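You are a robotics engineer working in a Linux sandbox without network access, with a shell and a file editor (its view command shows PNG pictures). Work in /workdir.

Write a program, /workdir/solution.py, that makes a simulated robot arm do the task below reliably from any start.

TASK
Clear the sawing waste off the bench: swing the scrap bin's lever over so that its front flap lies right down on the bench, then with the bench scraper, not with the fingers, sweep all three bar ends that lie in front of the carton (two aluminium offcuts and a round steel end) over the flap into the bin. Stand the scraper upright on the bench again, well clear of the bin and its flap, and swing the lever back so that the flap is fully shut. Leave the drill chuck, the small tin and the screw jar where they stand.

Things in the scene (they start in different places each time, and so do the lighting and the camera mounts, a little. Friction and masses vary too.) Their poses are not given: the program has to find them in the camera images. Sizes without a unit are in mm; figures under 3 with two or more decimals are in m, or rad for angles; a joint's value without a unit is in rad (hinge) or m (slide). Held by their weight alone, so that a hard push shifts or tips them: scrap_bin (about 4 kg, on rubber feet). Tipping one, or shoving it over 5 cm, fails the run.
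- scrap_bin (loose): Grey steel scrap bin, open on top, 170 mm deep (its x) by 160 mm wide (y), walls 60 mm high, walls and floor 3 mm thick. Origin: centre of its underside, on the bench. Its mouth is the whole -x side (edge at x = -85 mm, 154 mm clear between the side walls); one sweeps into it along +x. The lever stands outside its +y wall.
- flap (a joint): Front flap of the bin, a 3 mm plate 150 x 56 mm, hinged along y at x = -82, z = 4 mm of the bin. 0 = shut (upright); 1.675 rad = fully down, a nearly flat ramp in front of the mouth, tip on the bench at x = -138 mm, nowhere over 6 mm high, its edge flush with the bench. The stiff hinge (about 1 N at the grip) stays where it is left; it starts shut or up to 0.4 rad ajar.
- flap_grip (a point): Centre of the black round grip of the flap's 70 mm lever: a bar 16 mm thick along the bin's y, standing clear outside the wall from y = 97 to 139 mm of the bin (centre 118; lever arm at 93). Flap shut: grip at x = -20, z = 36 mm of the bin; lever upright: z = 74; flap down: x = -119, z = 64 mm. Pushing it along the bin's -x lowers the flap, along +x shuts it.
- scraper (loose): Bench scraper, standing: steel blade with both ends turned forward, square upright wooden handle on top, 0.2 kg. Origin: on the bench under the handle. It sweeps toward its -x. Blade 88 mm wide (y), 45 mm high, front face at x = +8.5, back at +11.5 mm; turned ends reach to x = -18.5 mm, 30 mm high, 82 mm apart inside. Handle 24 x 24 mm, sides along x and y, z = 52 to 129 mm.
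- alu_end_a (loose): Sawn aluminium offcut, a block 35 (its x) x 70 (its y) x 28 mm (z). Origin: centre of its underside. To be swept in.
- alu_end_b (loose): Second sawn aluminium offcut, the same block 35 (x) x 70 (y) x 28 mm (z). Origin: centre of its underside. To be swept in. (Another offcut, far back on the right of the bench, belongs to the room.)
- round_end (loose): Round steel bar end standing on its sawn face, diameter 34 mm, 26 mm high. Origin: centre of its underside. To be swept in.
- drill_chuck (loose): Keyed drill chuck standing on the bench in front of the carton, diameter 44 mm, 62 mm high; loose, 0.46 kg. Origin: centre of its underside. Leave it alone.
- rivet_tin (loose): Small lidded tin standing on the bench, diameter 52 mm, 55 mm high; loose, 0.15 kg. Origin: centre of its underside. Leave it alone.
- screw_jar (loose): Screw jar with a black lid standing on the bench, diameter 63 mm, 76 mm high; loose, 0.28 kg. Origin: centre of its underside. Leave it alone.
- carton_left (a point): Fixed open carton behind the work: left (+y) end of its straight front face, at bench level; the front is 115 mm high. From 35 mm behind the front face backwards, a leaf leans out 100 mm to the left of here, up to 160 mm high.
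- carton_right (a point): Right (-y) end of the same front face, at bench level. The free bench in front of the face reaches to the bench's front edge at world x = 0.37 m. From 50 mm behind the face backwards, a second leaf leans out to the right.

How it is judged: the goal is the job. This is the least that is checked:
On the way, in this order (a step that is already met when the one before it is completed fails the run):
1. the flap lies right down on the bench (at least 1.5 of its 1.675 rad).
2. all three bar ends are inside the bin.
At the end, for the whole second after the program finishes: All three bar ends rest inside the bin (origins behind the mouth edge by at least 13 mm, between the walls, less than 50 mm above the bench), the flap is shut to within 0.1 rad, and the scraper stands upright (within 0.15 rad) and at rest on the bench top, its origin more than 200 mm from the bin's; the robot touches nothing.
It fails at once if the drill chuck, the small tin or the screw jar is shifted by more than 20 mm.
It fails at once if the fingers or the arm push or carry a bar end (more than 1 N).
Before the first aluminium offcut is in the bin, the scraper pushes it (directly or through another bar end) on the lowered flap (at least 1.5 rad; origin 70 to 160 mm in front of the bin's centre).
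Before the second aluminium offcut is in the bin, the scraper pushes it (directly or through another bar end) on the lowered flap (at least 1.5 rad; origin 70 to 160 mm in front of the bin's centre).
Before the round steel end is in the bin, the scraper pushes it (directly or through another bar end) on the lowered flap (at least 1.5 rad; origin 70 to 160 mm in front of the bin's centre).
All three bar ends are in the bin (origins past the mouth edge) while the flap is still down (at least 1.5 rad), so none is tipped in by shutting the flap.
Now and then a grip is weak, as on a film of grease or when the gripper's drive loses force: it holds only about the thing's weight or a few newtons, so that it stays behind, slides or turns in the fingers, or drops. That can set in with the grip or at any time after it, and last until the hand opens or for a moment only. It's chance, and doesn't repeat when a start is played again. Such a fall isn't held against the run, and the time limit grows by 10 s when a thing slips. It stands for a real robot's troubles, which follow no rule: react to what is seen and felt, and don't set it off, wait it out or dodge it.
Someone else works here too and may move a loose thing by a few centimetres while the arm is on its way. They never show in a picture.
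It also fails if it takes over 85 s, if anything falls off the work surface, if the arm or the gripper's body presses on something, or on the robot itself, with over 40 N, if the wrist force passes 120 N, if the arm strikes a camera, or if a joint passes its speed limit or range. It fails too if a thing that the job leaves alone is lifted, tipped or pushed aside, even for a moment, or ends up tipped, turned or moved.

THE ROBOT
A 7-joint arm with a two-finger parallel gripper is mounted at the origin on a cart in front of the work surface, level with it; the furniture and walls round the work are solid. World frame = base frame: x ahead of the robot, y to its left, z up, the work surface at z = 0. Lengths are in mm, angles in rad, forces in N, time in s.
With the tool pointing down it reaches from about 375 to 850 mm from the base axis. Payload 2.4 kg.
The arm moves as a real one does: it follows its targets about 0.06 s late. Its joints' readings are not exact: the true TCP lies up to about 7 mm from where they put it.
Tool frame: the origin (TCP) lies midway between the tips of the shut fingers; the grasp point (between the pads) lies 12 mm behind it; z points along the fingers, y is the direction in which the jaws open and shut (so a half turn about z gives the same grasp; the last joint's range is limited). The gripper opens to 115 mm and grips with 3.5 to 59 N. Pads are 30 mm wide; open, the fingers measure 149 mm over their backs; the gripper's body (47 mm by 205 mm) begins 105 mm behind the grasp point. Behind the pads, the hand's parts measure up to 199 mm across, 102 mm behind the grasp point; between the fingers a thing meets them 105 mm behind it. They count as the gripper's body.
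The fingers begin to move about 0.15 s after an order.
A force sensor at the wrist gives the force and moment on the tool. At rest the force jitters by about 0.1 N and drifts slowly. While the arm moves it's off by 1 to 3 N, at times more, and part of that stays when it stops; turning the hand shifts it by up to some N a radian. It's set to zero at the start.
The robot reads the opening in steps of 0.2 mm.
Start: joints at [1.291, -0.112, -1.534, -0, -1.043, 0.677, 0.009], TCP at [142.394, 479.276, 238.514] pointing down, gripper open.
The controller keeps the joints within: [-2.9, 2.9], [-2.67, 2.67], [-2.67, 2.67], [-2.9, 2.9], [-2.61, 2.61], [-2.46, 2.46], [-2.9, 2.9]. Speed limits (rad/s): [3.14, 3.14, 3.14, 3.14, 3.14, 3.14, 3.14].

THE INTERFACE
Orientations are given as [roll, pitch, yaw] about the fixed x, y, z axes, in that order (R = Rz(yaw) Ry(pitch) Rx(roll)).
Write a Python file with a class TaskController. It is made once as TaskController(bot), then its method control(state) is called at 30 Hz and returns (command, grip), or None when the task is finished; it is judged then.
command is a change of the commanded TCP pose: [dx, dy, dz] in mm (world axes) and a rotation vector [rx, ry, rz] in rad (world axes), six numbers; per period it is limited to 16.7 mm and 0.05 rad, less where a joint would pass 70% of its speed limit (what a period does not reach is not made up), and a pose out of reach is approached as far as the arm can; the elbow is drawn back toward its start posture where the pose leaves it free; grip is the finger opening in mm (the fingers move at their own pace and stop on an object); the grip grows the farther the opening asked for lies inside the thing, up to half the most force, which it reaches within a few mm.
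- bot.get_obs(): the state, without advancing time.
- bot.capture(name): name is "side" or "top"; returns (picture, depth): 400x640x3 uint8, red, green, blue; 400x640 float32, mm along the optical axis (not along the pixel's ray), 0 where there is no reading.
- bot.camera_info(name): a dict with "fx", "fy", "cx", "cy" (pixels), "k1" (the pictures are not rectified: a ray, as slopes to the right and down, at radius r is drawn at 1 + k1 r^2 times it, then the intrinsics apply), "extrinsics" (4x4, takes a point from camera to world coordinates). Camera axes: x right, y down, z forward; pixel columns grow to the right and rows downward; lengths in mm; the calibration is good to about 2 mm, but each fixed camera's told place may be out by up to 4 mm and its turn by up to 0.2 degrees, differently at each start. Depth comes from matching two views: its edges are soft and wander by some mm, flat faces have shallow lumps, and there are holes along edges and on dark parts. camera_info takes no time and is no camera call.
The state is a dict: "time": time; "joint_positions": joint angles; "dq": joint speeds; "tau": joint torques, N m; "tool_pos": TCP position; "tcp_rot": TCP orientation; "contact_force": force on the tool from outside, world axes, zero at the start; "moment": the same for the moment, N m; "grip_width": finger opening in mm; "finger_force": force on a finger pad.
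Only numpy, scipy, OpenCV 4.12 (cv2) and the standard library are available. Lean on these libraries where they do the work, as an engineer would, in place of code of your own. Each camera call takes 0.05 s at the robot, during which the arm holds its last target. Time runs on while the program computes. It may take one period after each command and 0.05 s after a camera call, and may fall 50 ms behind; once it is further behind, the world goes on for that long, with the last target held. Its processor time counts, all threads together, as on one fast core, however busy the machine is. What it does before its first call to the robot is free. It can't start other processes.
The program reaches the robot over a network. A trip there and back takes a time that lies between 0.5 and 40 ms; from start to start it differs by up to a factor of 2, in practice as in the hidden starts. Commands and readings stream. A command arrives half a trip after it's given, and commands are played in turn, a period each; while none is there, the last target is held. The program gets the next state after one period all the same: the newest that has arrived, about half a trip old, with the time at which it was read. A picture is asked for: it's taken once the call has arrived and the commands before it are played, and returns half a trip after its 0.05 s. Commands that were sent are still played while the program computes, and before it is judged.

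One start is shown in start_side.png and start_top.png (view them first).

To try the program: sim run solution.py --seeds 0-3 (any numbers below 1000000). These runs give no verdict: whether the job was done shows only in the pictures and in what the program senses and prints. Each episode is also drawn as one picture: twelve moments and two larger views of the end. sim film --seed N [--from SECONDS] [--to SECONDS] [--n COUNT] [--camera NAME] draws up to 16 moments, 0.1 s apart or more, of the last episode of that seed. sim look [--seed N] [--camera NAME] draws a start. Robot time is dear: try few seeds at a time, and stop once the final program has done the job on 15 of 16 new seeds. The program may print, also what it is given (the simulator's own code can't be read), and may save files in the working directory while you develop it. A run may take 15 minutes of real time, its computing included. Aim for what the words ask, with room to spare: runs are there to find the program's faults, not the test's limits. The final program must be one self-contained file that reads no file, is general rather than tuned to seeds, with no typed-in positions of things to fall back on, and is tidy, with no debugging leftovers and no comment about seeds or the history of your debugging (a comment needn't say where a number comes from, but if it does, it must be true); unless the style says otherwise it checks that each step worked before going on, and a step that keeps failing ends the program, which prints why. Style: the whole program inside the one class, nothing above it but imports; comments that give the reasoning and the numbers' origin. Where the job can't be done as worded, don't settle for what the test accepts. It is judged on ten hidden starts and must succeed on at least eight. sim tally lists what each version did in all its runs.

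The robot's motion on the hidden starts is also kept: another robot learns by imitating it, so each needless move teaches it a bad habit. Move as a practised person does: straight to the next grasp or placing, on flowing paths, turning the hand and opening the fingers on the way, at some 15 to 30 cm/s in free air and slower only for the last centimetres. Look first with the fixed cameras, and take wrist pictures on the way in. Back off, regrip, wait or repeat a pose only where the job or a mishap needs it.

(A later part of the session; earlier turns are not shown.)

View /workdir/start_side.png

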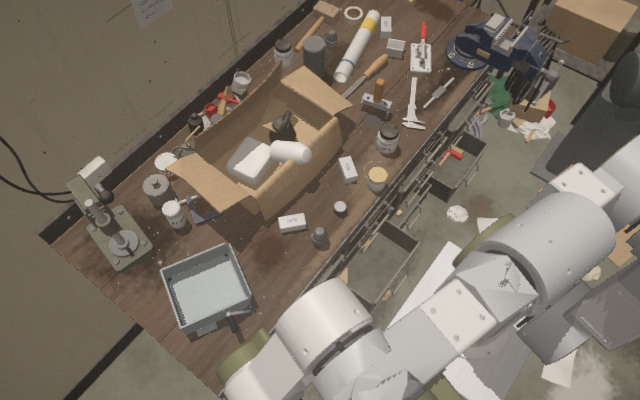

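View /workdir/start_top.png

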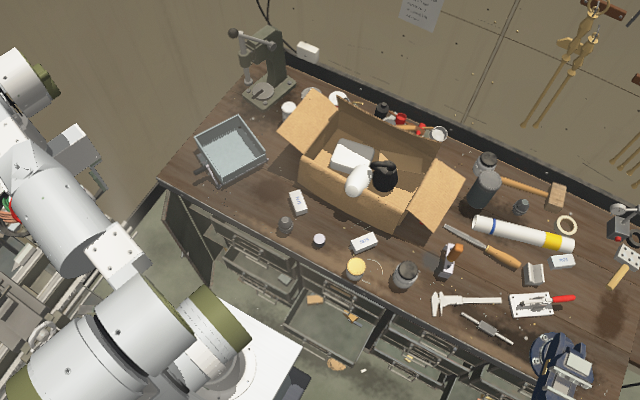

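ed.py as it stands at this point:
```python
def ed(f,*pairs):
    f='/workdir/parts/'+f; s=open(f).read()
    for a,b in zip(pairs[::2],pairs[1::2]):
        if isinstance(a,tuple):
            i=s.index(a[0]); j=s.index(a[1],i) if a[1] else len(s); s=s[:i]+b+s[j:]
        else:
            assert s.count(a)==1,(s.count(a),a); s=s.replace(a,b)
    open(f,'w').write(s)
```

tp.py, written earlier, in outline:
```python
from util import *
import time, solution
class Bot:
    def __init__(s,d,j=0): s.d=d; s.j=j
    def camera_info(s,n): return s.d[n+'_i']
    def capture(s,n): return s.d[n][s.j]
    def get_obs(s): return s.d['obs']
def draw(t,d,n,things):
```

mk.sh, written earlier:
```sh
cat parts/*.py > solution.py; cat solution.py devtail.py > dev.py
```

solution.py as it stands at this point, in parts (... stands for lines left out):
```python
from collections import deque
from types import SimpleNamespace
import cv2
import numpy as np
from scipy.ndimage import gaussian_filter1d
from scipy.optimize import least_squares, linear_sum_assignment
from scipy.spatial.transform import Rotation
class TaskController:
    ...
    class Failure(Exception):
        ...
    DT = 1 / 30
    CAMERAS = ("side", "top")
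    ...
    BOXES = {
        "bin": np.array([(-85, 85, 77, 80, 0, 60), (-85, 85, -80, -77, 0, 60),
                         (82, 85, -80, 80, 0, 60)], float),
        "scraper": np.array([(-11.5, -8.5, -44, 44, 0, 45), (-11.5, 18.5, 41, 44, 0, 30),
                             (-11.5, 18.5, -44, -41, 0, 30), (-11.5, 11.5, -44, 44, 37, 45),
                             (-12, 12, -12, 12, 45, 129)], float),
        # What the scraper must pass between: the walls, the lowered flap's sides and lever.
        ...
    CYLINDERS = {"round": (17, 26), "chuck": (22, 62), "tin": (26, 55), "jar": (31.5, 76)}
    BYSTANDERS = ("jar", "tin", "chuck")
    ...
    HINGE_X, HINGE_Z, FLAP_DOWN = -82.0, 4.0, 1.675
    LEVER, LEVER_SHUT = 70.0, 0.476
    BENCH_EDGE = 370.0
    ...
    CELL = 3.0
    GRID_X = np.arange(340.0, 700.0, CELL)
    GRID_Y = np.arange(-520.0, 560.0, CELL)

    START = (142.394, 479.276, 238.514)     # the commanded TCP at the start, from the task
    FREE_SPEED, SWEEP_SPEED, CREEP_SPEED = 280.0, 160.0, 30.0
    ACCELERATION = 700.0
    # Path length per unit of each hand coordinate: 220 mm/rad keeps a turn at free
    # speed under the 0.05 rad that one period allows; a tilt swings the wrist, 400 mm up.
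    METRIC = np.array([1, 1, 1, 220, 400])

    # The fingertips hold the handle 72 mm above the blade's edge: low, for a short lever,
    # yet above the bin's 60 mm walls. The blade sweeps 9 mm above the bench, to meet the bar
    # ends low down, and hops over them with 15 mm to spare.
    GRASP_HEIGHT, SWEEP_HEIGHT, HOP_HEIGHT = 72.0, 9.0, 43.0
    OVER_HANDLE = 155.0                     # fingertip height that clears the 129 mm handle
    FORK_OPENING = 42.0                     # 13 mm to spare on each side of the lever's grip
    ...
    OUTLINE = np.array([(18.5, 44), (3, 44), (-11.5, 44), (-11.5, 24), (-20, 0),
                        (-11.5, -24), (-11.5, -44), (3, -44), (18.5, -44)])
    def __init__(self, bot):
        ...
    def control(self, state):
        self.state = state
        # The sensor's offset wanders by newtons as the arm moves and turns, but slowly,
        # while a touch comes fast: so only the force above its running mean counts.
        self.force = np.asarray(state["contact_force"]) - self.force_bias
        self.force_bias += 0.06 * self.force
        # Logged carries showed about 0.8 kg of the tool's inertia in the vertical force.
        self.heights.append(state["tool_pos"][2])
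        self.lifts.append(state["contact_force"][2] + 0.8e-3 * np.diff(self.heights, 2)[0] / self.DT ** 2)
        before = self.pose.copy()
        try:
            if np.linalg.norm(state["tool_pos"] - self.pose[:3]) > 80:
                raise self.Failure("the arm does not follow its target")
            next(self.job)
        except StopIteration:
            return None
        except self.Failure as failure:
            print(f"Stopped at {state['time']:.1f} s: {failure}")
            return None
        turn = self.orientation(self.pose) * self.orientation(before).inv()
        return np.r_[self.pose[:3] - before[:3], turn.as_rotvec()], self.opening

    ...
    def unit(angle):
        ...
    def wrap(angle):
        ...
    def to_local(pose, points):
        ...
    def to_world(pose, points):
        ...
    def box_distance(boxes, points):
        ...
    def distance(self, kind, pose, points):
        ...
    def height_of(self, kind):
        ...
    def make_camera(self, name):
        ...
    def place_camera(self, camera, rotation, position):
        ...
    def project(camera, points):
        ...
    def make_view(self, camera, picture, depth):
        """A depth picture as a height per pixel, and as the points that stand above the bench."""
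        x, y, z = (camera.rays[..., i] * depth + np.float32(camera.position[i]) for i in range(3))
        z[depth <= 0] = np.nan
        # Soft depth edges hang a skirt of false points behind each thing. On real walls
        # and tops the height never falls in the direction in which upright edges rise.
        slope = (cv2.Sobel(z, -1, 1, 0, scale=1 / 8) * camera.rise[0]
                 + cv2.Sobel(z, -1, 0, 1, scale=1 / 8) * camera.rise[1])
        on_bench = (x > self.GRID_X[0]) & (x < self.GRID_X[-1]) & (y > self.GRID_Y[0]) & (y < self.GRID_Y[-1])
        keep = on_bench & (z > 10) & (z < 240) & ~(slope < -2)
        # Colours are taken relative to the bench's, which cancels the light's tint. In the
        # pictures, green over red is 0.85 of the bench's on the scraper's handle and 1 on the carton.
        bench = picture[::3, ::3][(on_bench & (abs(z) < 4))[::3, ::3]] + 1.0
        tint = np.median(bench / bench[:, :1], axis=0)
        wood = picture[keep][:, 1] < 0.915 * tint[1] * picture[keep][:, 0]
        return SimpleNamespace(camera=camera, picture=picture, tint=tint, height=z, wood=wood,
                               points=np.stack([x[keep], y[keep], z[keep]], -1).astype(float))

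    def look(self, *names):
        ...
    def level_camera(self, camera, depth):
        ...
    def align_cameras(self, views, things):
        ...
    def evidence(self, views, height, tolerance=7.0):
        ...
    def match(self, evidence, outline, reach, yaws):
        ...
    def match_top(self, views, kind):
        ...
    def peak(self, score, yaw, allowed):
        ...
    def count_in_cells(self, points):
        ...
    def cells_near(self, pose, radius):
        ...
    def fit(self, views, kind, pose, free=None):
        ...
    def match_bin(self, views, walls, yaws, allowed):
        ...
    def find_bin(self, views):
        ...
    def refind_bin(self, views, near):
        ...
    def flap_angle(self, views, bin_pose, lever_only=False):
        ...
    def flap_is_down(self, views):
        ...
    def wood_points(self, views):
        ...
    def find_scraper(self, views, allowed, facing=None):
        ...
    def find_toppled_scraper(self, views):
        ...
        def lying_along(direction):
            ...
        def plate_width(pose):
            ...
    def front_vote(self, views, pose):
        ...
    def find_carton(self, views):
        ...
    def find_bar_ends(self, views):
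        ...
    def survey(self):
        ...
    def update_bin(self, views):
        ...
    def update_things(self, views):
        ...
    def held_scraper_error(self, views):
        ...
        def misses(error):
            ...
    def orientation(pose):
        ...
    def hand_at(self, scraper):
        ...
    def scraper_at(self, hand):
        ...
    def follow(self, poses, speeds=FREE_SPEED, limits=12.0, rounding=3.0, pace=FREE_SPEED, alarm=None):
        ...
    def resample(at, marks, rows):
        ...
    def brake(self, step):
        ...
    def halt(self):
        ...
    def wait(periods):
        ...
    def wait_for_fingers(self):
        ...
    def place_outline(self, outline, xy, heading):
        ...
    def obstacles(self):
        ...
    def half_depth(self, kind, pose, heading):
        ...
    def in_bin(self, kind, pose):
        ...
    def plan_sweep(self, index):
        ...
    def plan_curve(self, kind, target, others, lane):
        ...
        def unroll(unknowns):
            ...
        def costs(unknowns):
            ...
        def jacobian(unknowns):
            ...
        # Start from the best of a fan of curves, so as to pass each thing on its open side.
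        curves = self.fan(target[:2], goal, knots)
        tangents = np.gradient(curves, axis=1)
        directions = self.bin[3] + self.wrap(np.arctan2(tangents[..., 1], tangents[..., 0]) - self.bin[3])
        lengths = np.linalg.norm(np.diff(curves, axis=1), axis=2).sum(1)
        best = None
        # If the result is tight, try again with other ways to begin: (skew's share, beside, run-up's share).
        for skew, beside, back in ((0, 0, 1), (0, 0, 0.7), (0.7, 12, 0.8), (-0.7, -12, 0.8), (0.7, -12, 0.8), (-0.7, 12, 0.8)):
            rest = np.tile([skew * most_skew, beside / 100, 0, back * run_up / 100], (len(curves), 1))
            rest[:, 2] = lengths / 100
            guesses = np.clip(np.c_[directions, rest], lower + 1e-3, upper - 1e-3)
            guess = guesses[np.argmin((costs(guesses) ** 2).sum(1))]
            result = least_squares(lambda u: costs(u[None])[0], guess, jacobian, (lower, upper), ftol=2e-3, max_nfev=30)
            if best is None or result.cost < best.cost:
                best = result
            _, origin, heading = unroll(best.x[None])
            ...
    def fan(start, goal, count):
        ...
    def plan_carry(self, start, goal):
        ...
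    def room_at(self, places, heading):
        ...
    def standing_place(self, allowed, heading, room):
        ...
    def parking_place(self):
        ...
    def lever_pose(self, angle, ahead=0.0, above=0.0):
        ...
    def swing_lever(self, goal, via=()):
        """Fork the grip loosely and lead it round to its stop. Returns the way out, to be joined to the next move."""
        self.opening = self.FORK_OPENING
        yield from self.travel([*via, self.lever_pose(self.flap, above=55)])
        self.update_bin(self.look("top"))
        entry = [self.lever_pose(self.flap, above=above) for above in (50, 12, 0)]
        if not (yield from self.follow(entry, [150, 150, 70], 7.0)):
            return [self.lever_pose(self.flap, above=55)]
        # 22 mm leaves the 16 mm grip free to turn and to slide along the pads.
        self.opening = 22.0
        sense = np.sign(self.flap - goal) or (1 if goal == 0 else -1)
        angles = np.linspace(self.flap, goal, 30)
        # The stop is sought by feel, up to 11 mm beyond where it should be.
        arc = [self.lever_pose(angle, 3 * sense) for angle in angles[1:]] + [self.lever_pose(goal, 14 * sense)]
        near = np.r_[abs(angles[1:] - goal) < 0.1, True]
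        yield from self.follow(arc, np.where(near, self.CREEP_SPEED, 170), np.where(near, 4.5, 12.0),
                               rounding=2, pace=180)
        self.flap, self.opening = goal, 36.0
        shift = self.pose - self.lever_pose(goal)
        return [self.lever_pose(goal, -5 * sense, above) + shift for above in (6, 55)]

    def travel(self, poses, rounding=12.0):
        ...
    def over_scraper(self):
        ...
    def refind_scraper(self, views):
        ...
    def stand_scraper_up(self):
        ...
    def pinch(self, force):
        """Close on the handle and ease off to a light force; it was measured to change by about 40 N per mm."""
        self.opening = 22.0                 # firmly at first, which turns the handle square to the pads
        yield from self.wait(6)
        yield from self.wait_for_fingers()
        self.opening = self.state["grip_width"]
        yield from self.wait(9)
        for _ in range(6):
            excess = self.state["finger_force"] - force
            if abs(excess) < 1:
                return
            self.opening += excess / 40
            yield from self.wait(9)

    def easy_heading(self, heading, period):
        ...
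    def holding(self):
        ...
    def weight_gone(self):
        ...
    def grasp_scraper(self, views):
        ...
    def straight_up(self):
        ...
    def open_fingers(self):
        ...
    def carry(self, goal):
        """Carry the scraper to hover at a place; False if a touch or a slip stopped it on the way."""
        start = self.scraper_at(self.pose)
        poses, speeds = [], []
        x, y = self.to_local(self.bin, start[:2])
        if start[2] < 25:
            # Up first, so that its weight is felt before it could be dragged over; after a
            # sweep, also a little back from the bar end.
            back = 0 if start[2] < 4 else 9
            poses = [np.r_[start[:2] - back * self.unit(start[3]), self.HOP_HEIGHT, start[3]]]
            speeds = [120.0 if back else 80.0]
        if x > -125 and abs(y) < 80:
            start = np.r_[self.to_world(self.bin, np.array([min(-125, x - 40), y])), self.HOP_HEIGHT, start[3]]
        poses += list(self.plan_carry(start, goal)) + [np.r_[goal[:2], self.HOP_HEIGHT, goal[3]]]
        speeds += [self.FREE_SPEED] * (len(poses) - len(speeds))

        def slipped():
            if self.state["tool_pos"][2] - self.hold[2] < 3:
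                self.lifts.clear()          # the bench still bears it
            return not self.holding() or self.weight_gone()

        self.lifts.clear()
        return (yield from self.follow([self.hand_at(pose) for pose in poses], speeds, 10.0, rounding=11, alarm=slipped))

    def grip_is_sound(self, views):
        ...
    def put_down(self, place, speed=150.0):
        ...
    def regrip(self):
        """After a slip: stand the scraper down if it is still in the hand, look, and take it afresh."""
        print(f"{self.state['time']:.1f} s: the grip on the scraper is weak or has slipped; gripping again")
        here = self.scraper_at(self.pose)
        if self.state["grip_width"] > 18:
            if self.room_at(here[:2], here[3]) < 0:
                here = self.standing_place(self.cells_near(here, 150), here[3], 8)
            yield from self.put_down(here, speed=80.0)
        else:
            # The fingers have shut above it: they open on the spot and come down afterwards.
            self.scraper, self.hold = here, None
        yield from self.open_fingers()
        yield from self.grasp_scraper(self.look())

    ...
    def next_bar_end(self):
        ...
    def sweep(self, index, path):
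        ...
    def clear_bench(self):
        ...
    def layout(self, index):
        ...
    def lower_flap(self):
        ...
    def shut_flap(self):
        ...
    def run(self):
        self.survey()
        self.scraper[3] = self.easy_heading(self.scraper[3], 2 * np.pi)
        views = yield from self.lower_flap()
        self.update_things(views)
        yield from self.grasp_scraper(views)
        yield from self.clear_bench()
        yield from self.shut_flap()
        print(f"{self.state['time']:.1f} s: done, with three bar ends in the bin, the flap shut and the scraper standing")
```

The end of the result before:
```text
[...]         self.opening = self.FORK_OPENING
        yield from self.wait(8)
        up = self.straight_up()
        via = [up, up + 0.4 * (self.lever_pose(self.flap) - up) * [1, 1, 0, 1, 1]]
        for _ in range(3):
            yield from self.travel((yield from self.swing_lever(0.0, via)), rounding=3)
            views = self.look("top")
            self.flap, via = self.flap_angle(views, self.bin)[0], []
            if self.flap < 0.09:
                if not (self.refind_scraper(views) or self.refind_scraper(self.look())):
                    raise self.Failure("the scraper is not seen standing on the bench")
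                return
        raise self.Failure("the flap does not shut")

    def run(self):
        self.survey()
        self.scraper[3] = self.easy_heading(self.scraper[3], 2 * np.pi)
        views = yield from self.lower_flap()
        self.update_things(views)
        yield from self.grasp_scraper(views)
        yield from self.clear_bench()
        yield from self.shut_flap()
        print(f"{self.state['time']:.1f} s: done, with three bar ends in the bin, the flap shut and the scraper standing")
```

```bash
cd /workdir; python3 - <<'E'
from ed import ed
ed('4_job.py','''            if self.room_at(here[:2], here[3]) < 0:
''','''            # Low down it is on a clear way already; higher up it may hang over something.
            if here[2] > 25 and self.room_at(here[:2], here[3]) < 0:
''',
'''        return (yield from self.follow([self.hand_at(pose) for pose in poses], speeds, 10.0, rounding=11, alarm=slipped))''',
'''        poses = [self.hand_at(pose) for pose in poses]
        return (yield from self.follow(poses, speeds, 10.0, rounding=11, alarm=slipped))''',
'done, with three bar ends in the bin, the flap shut and the scraper standing','done: bar ends in the bin, flap shut, scraper standing',
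'''        self.opening = 22.0
        sense''','''        self.opening = 22.0
        sense''')
ed('3_move.py','''        for skew, beside, back in ((0, 0, 1), (0, 0, 0.7), (0.7, 12, 0.8), (-0.7, -12, 0.8), (0.7, -12, 0.8), (-0.7, 12, 0.8)):
''','''        for skew, beside, back in ((0, 0, 1), (0, 0, 0.7), (0.7, 12, 0.8), (-0.7, -12, 0.8),
                                   (0.7, -12, 0.8), (-0.7, 12, 0.8)):
''')
ed('1_init.py',"# Logged carries showed about 0.8 kg of the tool's inertia in the vertical force.","# The tool's inertia, taken as 0.8 kg, is removed from the vertical force so that a weight shows in it.")
ed('0_head.py','a tilt swings the wrist, 400 mm up.','a tilt counts more, as it swings the wrist.')
ed('2_see.py',"green over red is 0.85 of the bench's on the scraper's handle and 1 on the carton.","green over red is about 0.85 of the bench's on the scraper's handle, about 1 on the carton.")
E
sh mk.sh; python3 - <<'E'
from tp import *
for k in (0,3,6,9):
    t=T(Bot(load(k))); t.survey()
    for v in t.look():
        o=[]
        for P in (t.scraper[:3]+[0,0,100],t.carton[:3]+[15,100,60],t.scraper[:3]+[0,0,0]*1+np.r_[t.unit(t.scraper[3]+1.57)*40,45]):
            u,w=t.project(v.camera,P); c=v.picture[int(w)-0:int(w)+2,int(u)-0:int(u)+2].reshape(-1,3).mean(0); o.append((c/c[0]/v.tint)[1:])
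        print(*o)
E
sim run solution.py --seeds 100-107
```

```text
[0.81 0.67] [0.99 0.93] [1.17 1.37]
[0.8  0.64] [0.98 0.89] [1.2  1.45]
[0.82 0.67] [0.98 0.9 ] [1.14 1.37]
[0.82 0.6 ] [1.   0.91] [1.16 1.42]
[0.83 0.66] [0.98 0.9 ] [1.15 1.39]
[0.84 0.65] [0.98 0.93] [1.15 1.43]
[0.87 0.78] [1.   0.94] [1.18 1.38]
[0.83 0.62] [1.   0.91] [1.21 1.5 ]
seed 100: ran (42.33 s, 0.47 s of it while the program computed)
  peaks (forces smoothed over 0.04 s; joint_speed as a share of its limit): {'wrist_N': 9.89, 'joint_speed': 0.41}
  printed:
    40.9 s: done: bar ends in the bin, flap shut, scraper standing
seed 101: ran (41.33 s, 0.57 s of it while the program computed)
  peaks (forces smoothed over 0.04 s; joint_speed as a share of its limit): {'wrist_N': 9.63, 'joint_speed': 0.42}
  printed:
    39.9 s: done: bar ends in the bin, flap shut, scraper standing
seed 102: ran (40.82 s, 0.46 s of it while the program computed)
  peaks (forces smoothed over 0.04 s; joint_speed as a share of its limit): {'wrist_N': 11.91, 'joint_speed': 0.41}; upsets: ['alu_end_a was moved 26 mm at 6.3 s']
  printed:
    39.4 s: done: bar ends in the bin, flap shut, scraper standing
seed 103: ran (40.81 s, 0.55 s of it while the program computed)
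  peaks (forces smoothed over 0.04 s; joint_speed as a share of its limit): {'wrist_N': 14.27, 'joint_speed': 0.46}; upsets: ['alu_end_a was moved 18 mm at 4.4 s']
  printed:
    39.4 s: done: bar ends in the bin, flap shut, scraper standing
seed 104: ran (42.99 s, 0.47 s of it while the program computed)
  peaks (forces smoothed over 0.04 s; joint_speed as a share of its limit): {'wrist_N': 8.68, 'joint_speed': 0.44}
  printed:
    41.6 s: done: bar ends in the bin, flap shut, scraper standing
seed 105: ran (41.25 s, 0.42 s of it while the program computed)
  peaks (forces smoothed over 0.04 s; joint_speed as a share of its limit): {'wrist_N': 10.2, 'joint_speed': 0.44}; upsets: ['alu_end_a was moved 29 mm at 6.7 s']
  printed:
    39.9 s: done: bar ends in the bin, flap shut, scraper standing
seed 106: ran (40.02 s, 0.47 s of it while the program computed)
  peaks (forces smoothed over 0.04 s; joint_speed as a share of its limit): {'wrist_N': 9.97, 'joint_speed': 0.46}
  printed:
    38.6 s: done: bar ends in the bin, flap shut, scraper standing
seed 107: ran (39.75 s, 0.51 s of it while the program computed)
  peaks (forces smoothed over 0.04 s; joint_speed as a share of its limit): {'wrist_N': 9.86, 'joint_speed': 0.43}
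  printed:
    38.4 s: done: bar ends in the bin, flap shut, scraper standing
seed 100 drawn, picture: /workdir/pics/film_48_100.png
seed 101 drawn, picture: /workdir/pics/film_48_101.png
seed 102 drawn, picture: /workdir/pics/film_48_102.png
seed 103 drawn, picture: /workdir/pics/film_48_103.png
seed 104 drawn, picture: /workdir/pics/film_48_104.png
seed 105 drawn, picture: /workdir/pics/film_48_105.png
seed 106 drawn, picture: /workdir/pics/film_48_106.png
seed 107 drawn, picture: /workdir/pics/film_48_107.png
8 run
```

```bash
cd /workdir; sim run solution.py --seeds 108-115 | grep -v drawn; sim tally | tail -12; python3 - <<'E'
import cv2,glob,numpy as np
t=[]
for s in range(100,116):
    im=cv2.imread(glob.glob('pics/film_*_%d.png'%s)[-1]); c=cv2.resize(im[800:980,170:440],None,fx=1.8,fy=1.8,interpolation=2); cv2.putText(c,str(s),(5,20),0,.7,(0,255,255),2); t.append(c)
cv2.imwrite('a.png',np.vstack([np.hstack(t[i:i+4]) for i in range(0,16,4)]))
E
```

View /workdir/a.png

```text
seed 108: ran (40.93 s, 0.51 s of it while the program computed)
  peaks (forces smoothed over 0.04 s; joint_speed as a share of its limit): {'wrist_N': 9.22, 'joint_speed': 0.43}; upsets: ['alu_end_a was moved 27 mm at 6.4 s']
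  printed:
    39.5 s: done: bar ends in the bin, flap shut, scraper standing
seed 109: ran (41.27 s, 0.51 s of it while the program computed)
  peaks (forces smoothed over 0.04 s; joint_speed as a share of its limit): {'wrist_N': 9.52, 'joint_speed': 0.46}
  printed:
    39.9 s: done: bar ends in the bin, flap shut, scraper standing
seed 110: ran (40.24 s, 0.45 s of it while the program computed)
  peaks (forces smoothed over 0.04 s; joint_speed as a share of its limit): {'wrist_N': 10.9, 'joint_speed': 0.43}
  printed:
    38.9 s: done: bar ends in the bin, flap shut, scraper standing
seed 111: ran (40.16 s, 0.57 s of it while the program computed)
  peaks (forces smoothed over 0.04 s; joint_speed as a share of its limit): {'wrist_N': 9.66, 'joint_speed': 0.46}
  printed:
    38.8 s: done: bar ends in the bin, flap shut, scraper standing
seed 112: ran (43.83 s, 0.51 s of it while the program computed)
  peaks (forces smoothed over 0.04 s; joint_speed as a share of its limit): {'wrist_N': 14.77, 'joint_speed': 0.44}
  printed:
    42.4 s: done: bar ends in the bin, flap shut, scraper standing
seed 113: ran (41.61 s, 0.52 s of it while the program computed)
  peaks (forces smoothed over 0.04 s; joint_speed as a share of its limit): {'wrist_N': 10.06, 'joint_speed': 0.46}
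  printed:
    40.2 s: done: bar ends in the bin, flap shut, scraper standing
seed 114: ran (41.35 s, 0.63 s of it while the program computed)
  peaks (forces smoothed over 0.04 s; joint_speed as a share of its limit): {'wrist_N': 13.77, 'joint_speed': 0.46}
  printed:
    40.0 s: done: bar ends in the bin, flap shut, scraper standing
seed 115: ran (43.0 s, 0.5 s of it while the program computed)
  peaks (forces smoothed over 0.04 s; joint_speed as a share of its limit): {'wrist_N': 9.31, 'joint_speed': 0.42}
  printed:
    10.6 s: the carry was interrupted; looking why
    10.8 s: the grip on the scraper is weak or has slipped; gripping again
    41.6 s: done: bar ends in the bin, flap shut, scraper standing
8 run
version 14, ic.py: 1 runs, on seeds 11; peak wrist force 11 N, highest fall 0 mm, largest shift of a thing to be left alone 0 mm
version 15, id.py: 1 runs, on seeds 12; peak wrist force 135 N, highest fall 35 mm, largest shift of a thing to be left alone 3 mm
version 16, tp1.py: 1 runs, on seeds 12; peak wrist force 14 N, highest fall 0 mm, largest shift of a thing to be left alone 0 mm
version 17, tp1.py: 1 runs, on seeds 12; peak wrist force 20 N, highest fall 18 mm, largest shift of a thing to be left alone 0 mm
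version 18, tp1.py: 1 runs, on seeds 12; peak wrist force 40 N, highest fall 0 mm, largest shift of a thing to be left alone 0 mm
version 19, tp1.py: 1 runs, on seeds 12; peak wrist force 30 N, highest fall 0 mm, largest shift of a thing to be left alone 460 mm
version 20, tp1.py: 1 runs, on seeds 12; peak wrist force 9 N, highest fall 0 mm, largest shift of a thing to be left alone 0 mm
version 21, tp1.py: 1 runs, on seeds 12; peak wrist force 10 N, highest fall 0 mm, largest shift of a thing to be left alone 0 mm
version 22, tp1.py: 1 runs, on seeds 12; peak wrist force 14 N, highest fall 0 mm, largest shift of a thing to be left alone 0 mm
version 23, id.py: 1 runs, on seeds 12; peak wrist force 10 N, highest fall 24 mm, largest shift of a thing to be left alone 0 mm
version 24, tp1.py: 1 runs, on seeds 12; peak wrist force 4 N, highest fall 0 mm, largest shift of a thing to be left alone 0 mm
version 25, solution.py as it stands: 16 runs, on seeds 100-115; peak wrist force 15 N, highest fall 0 mm, largest shift of a thing to be left alone 0 mm
```

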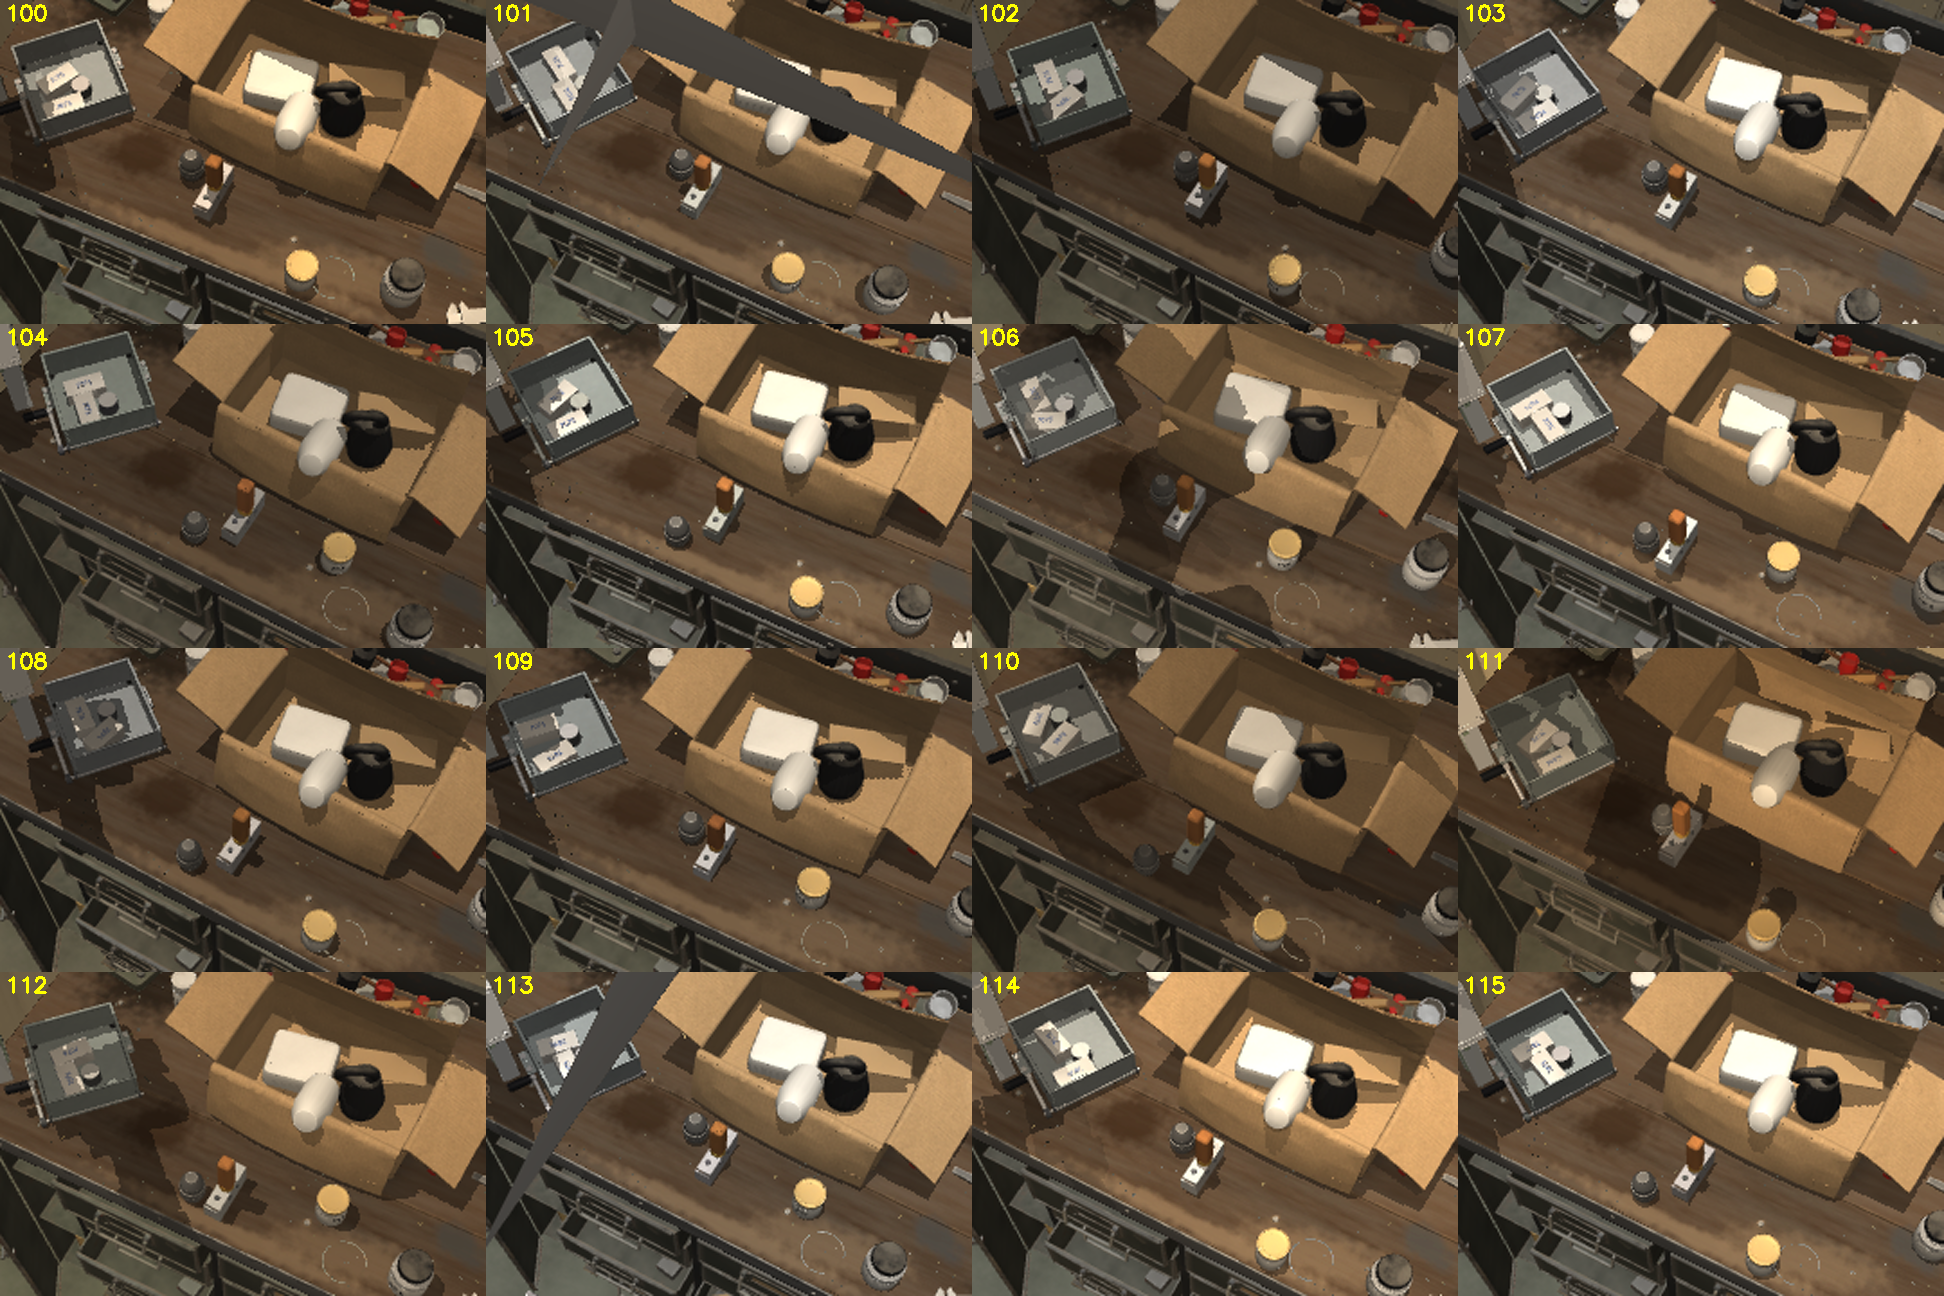

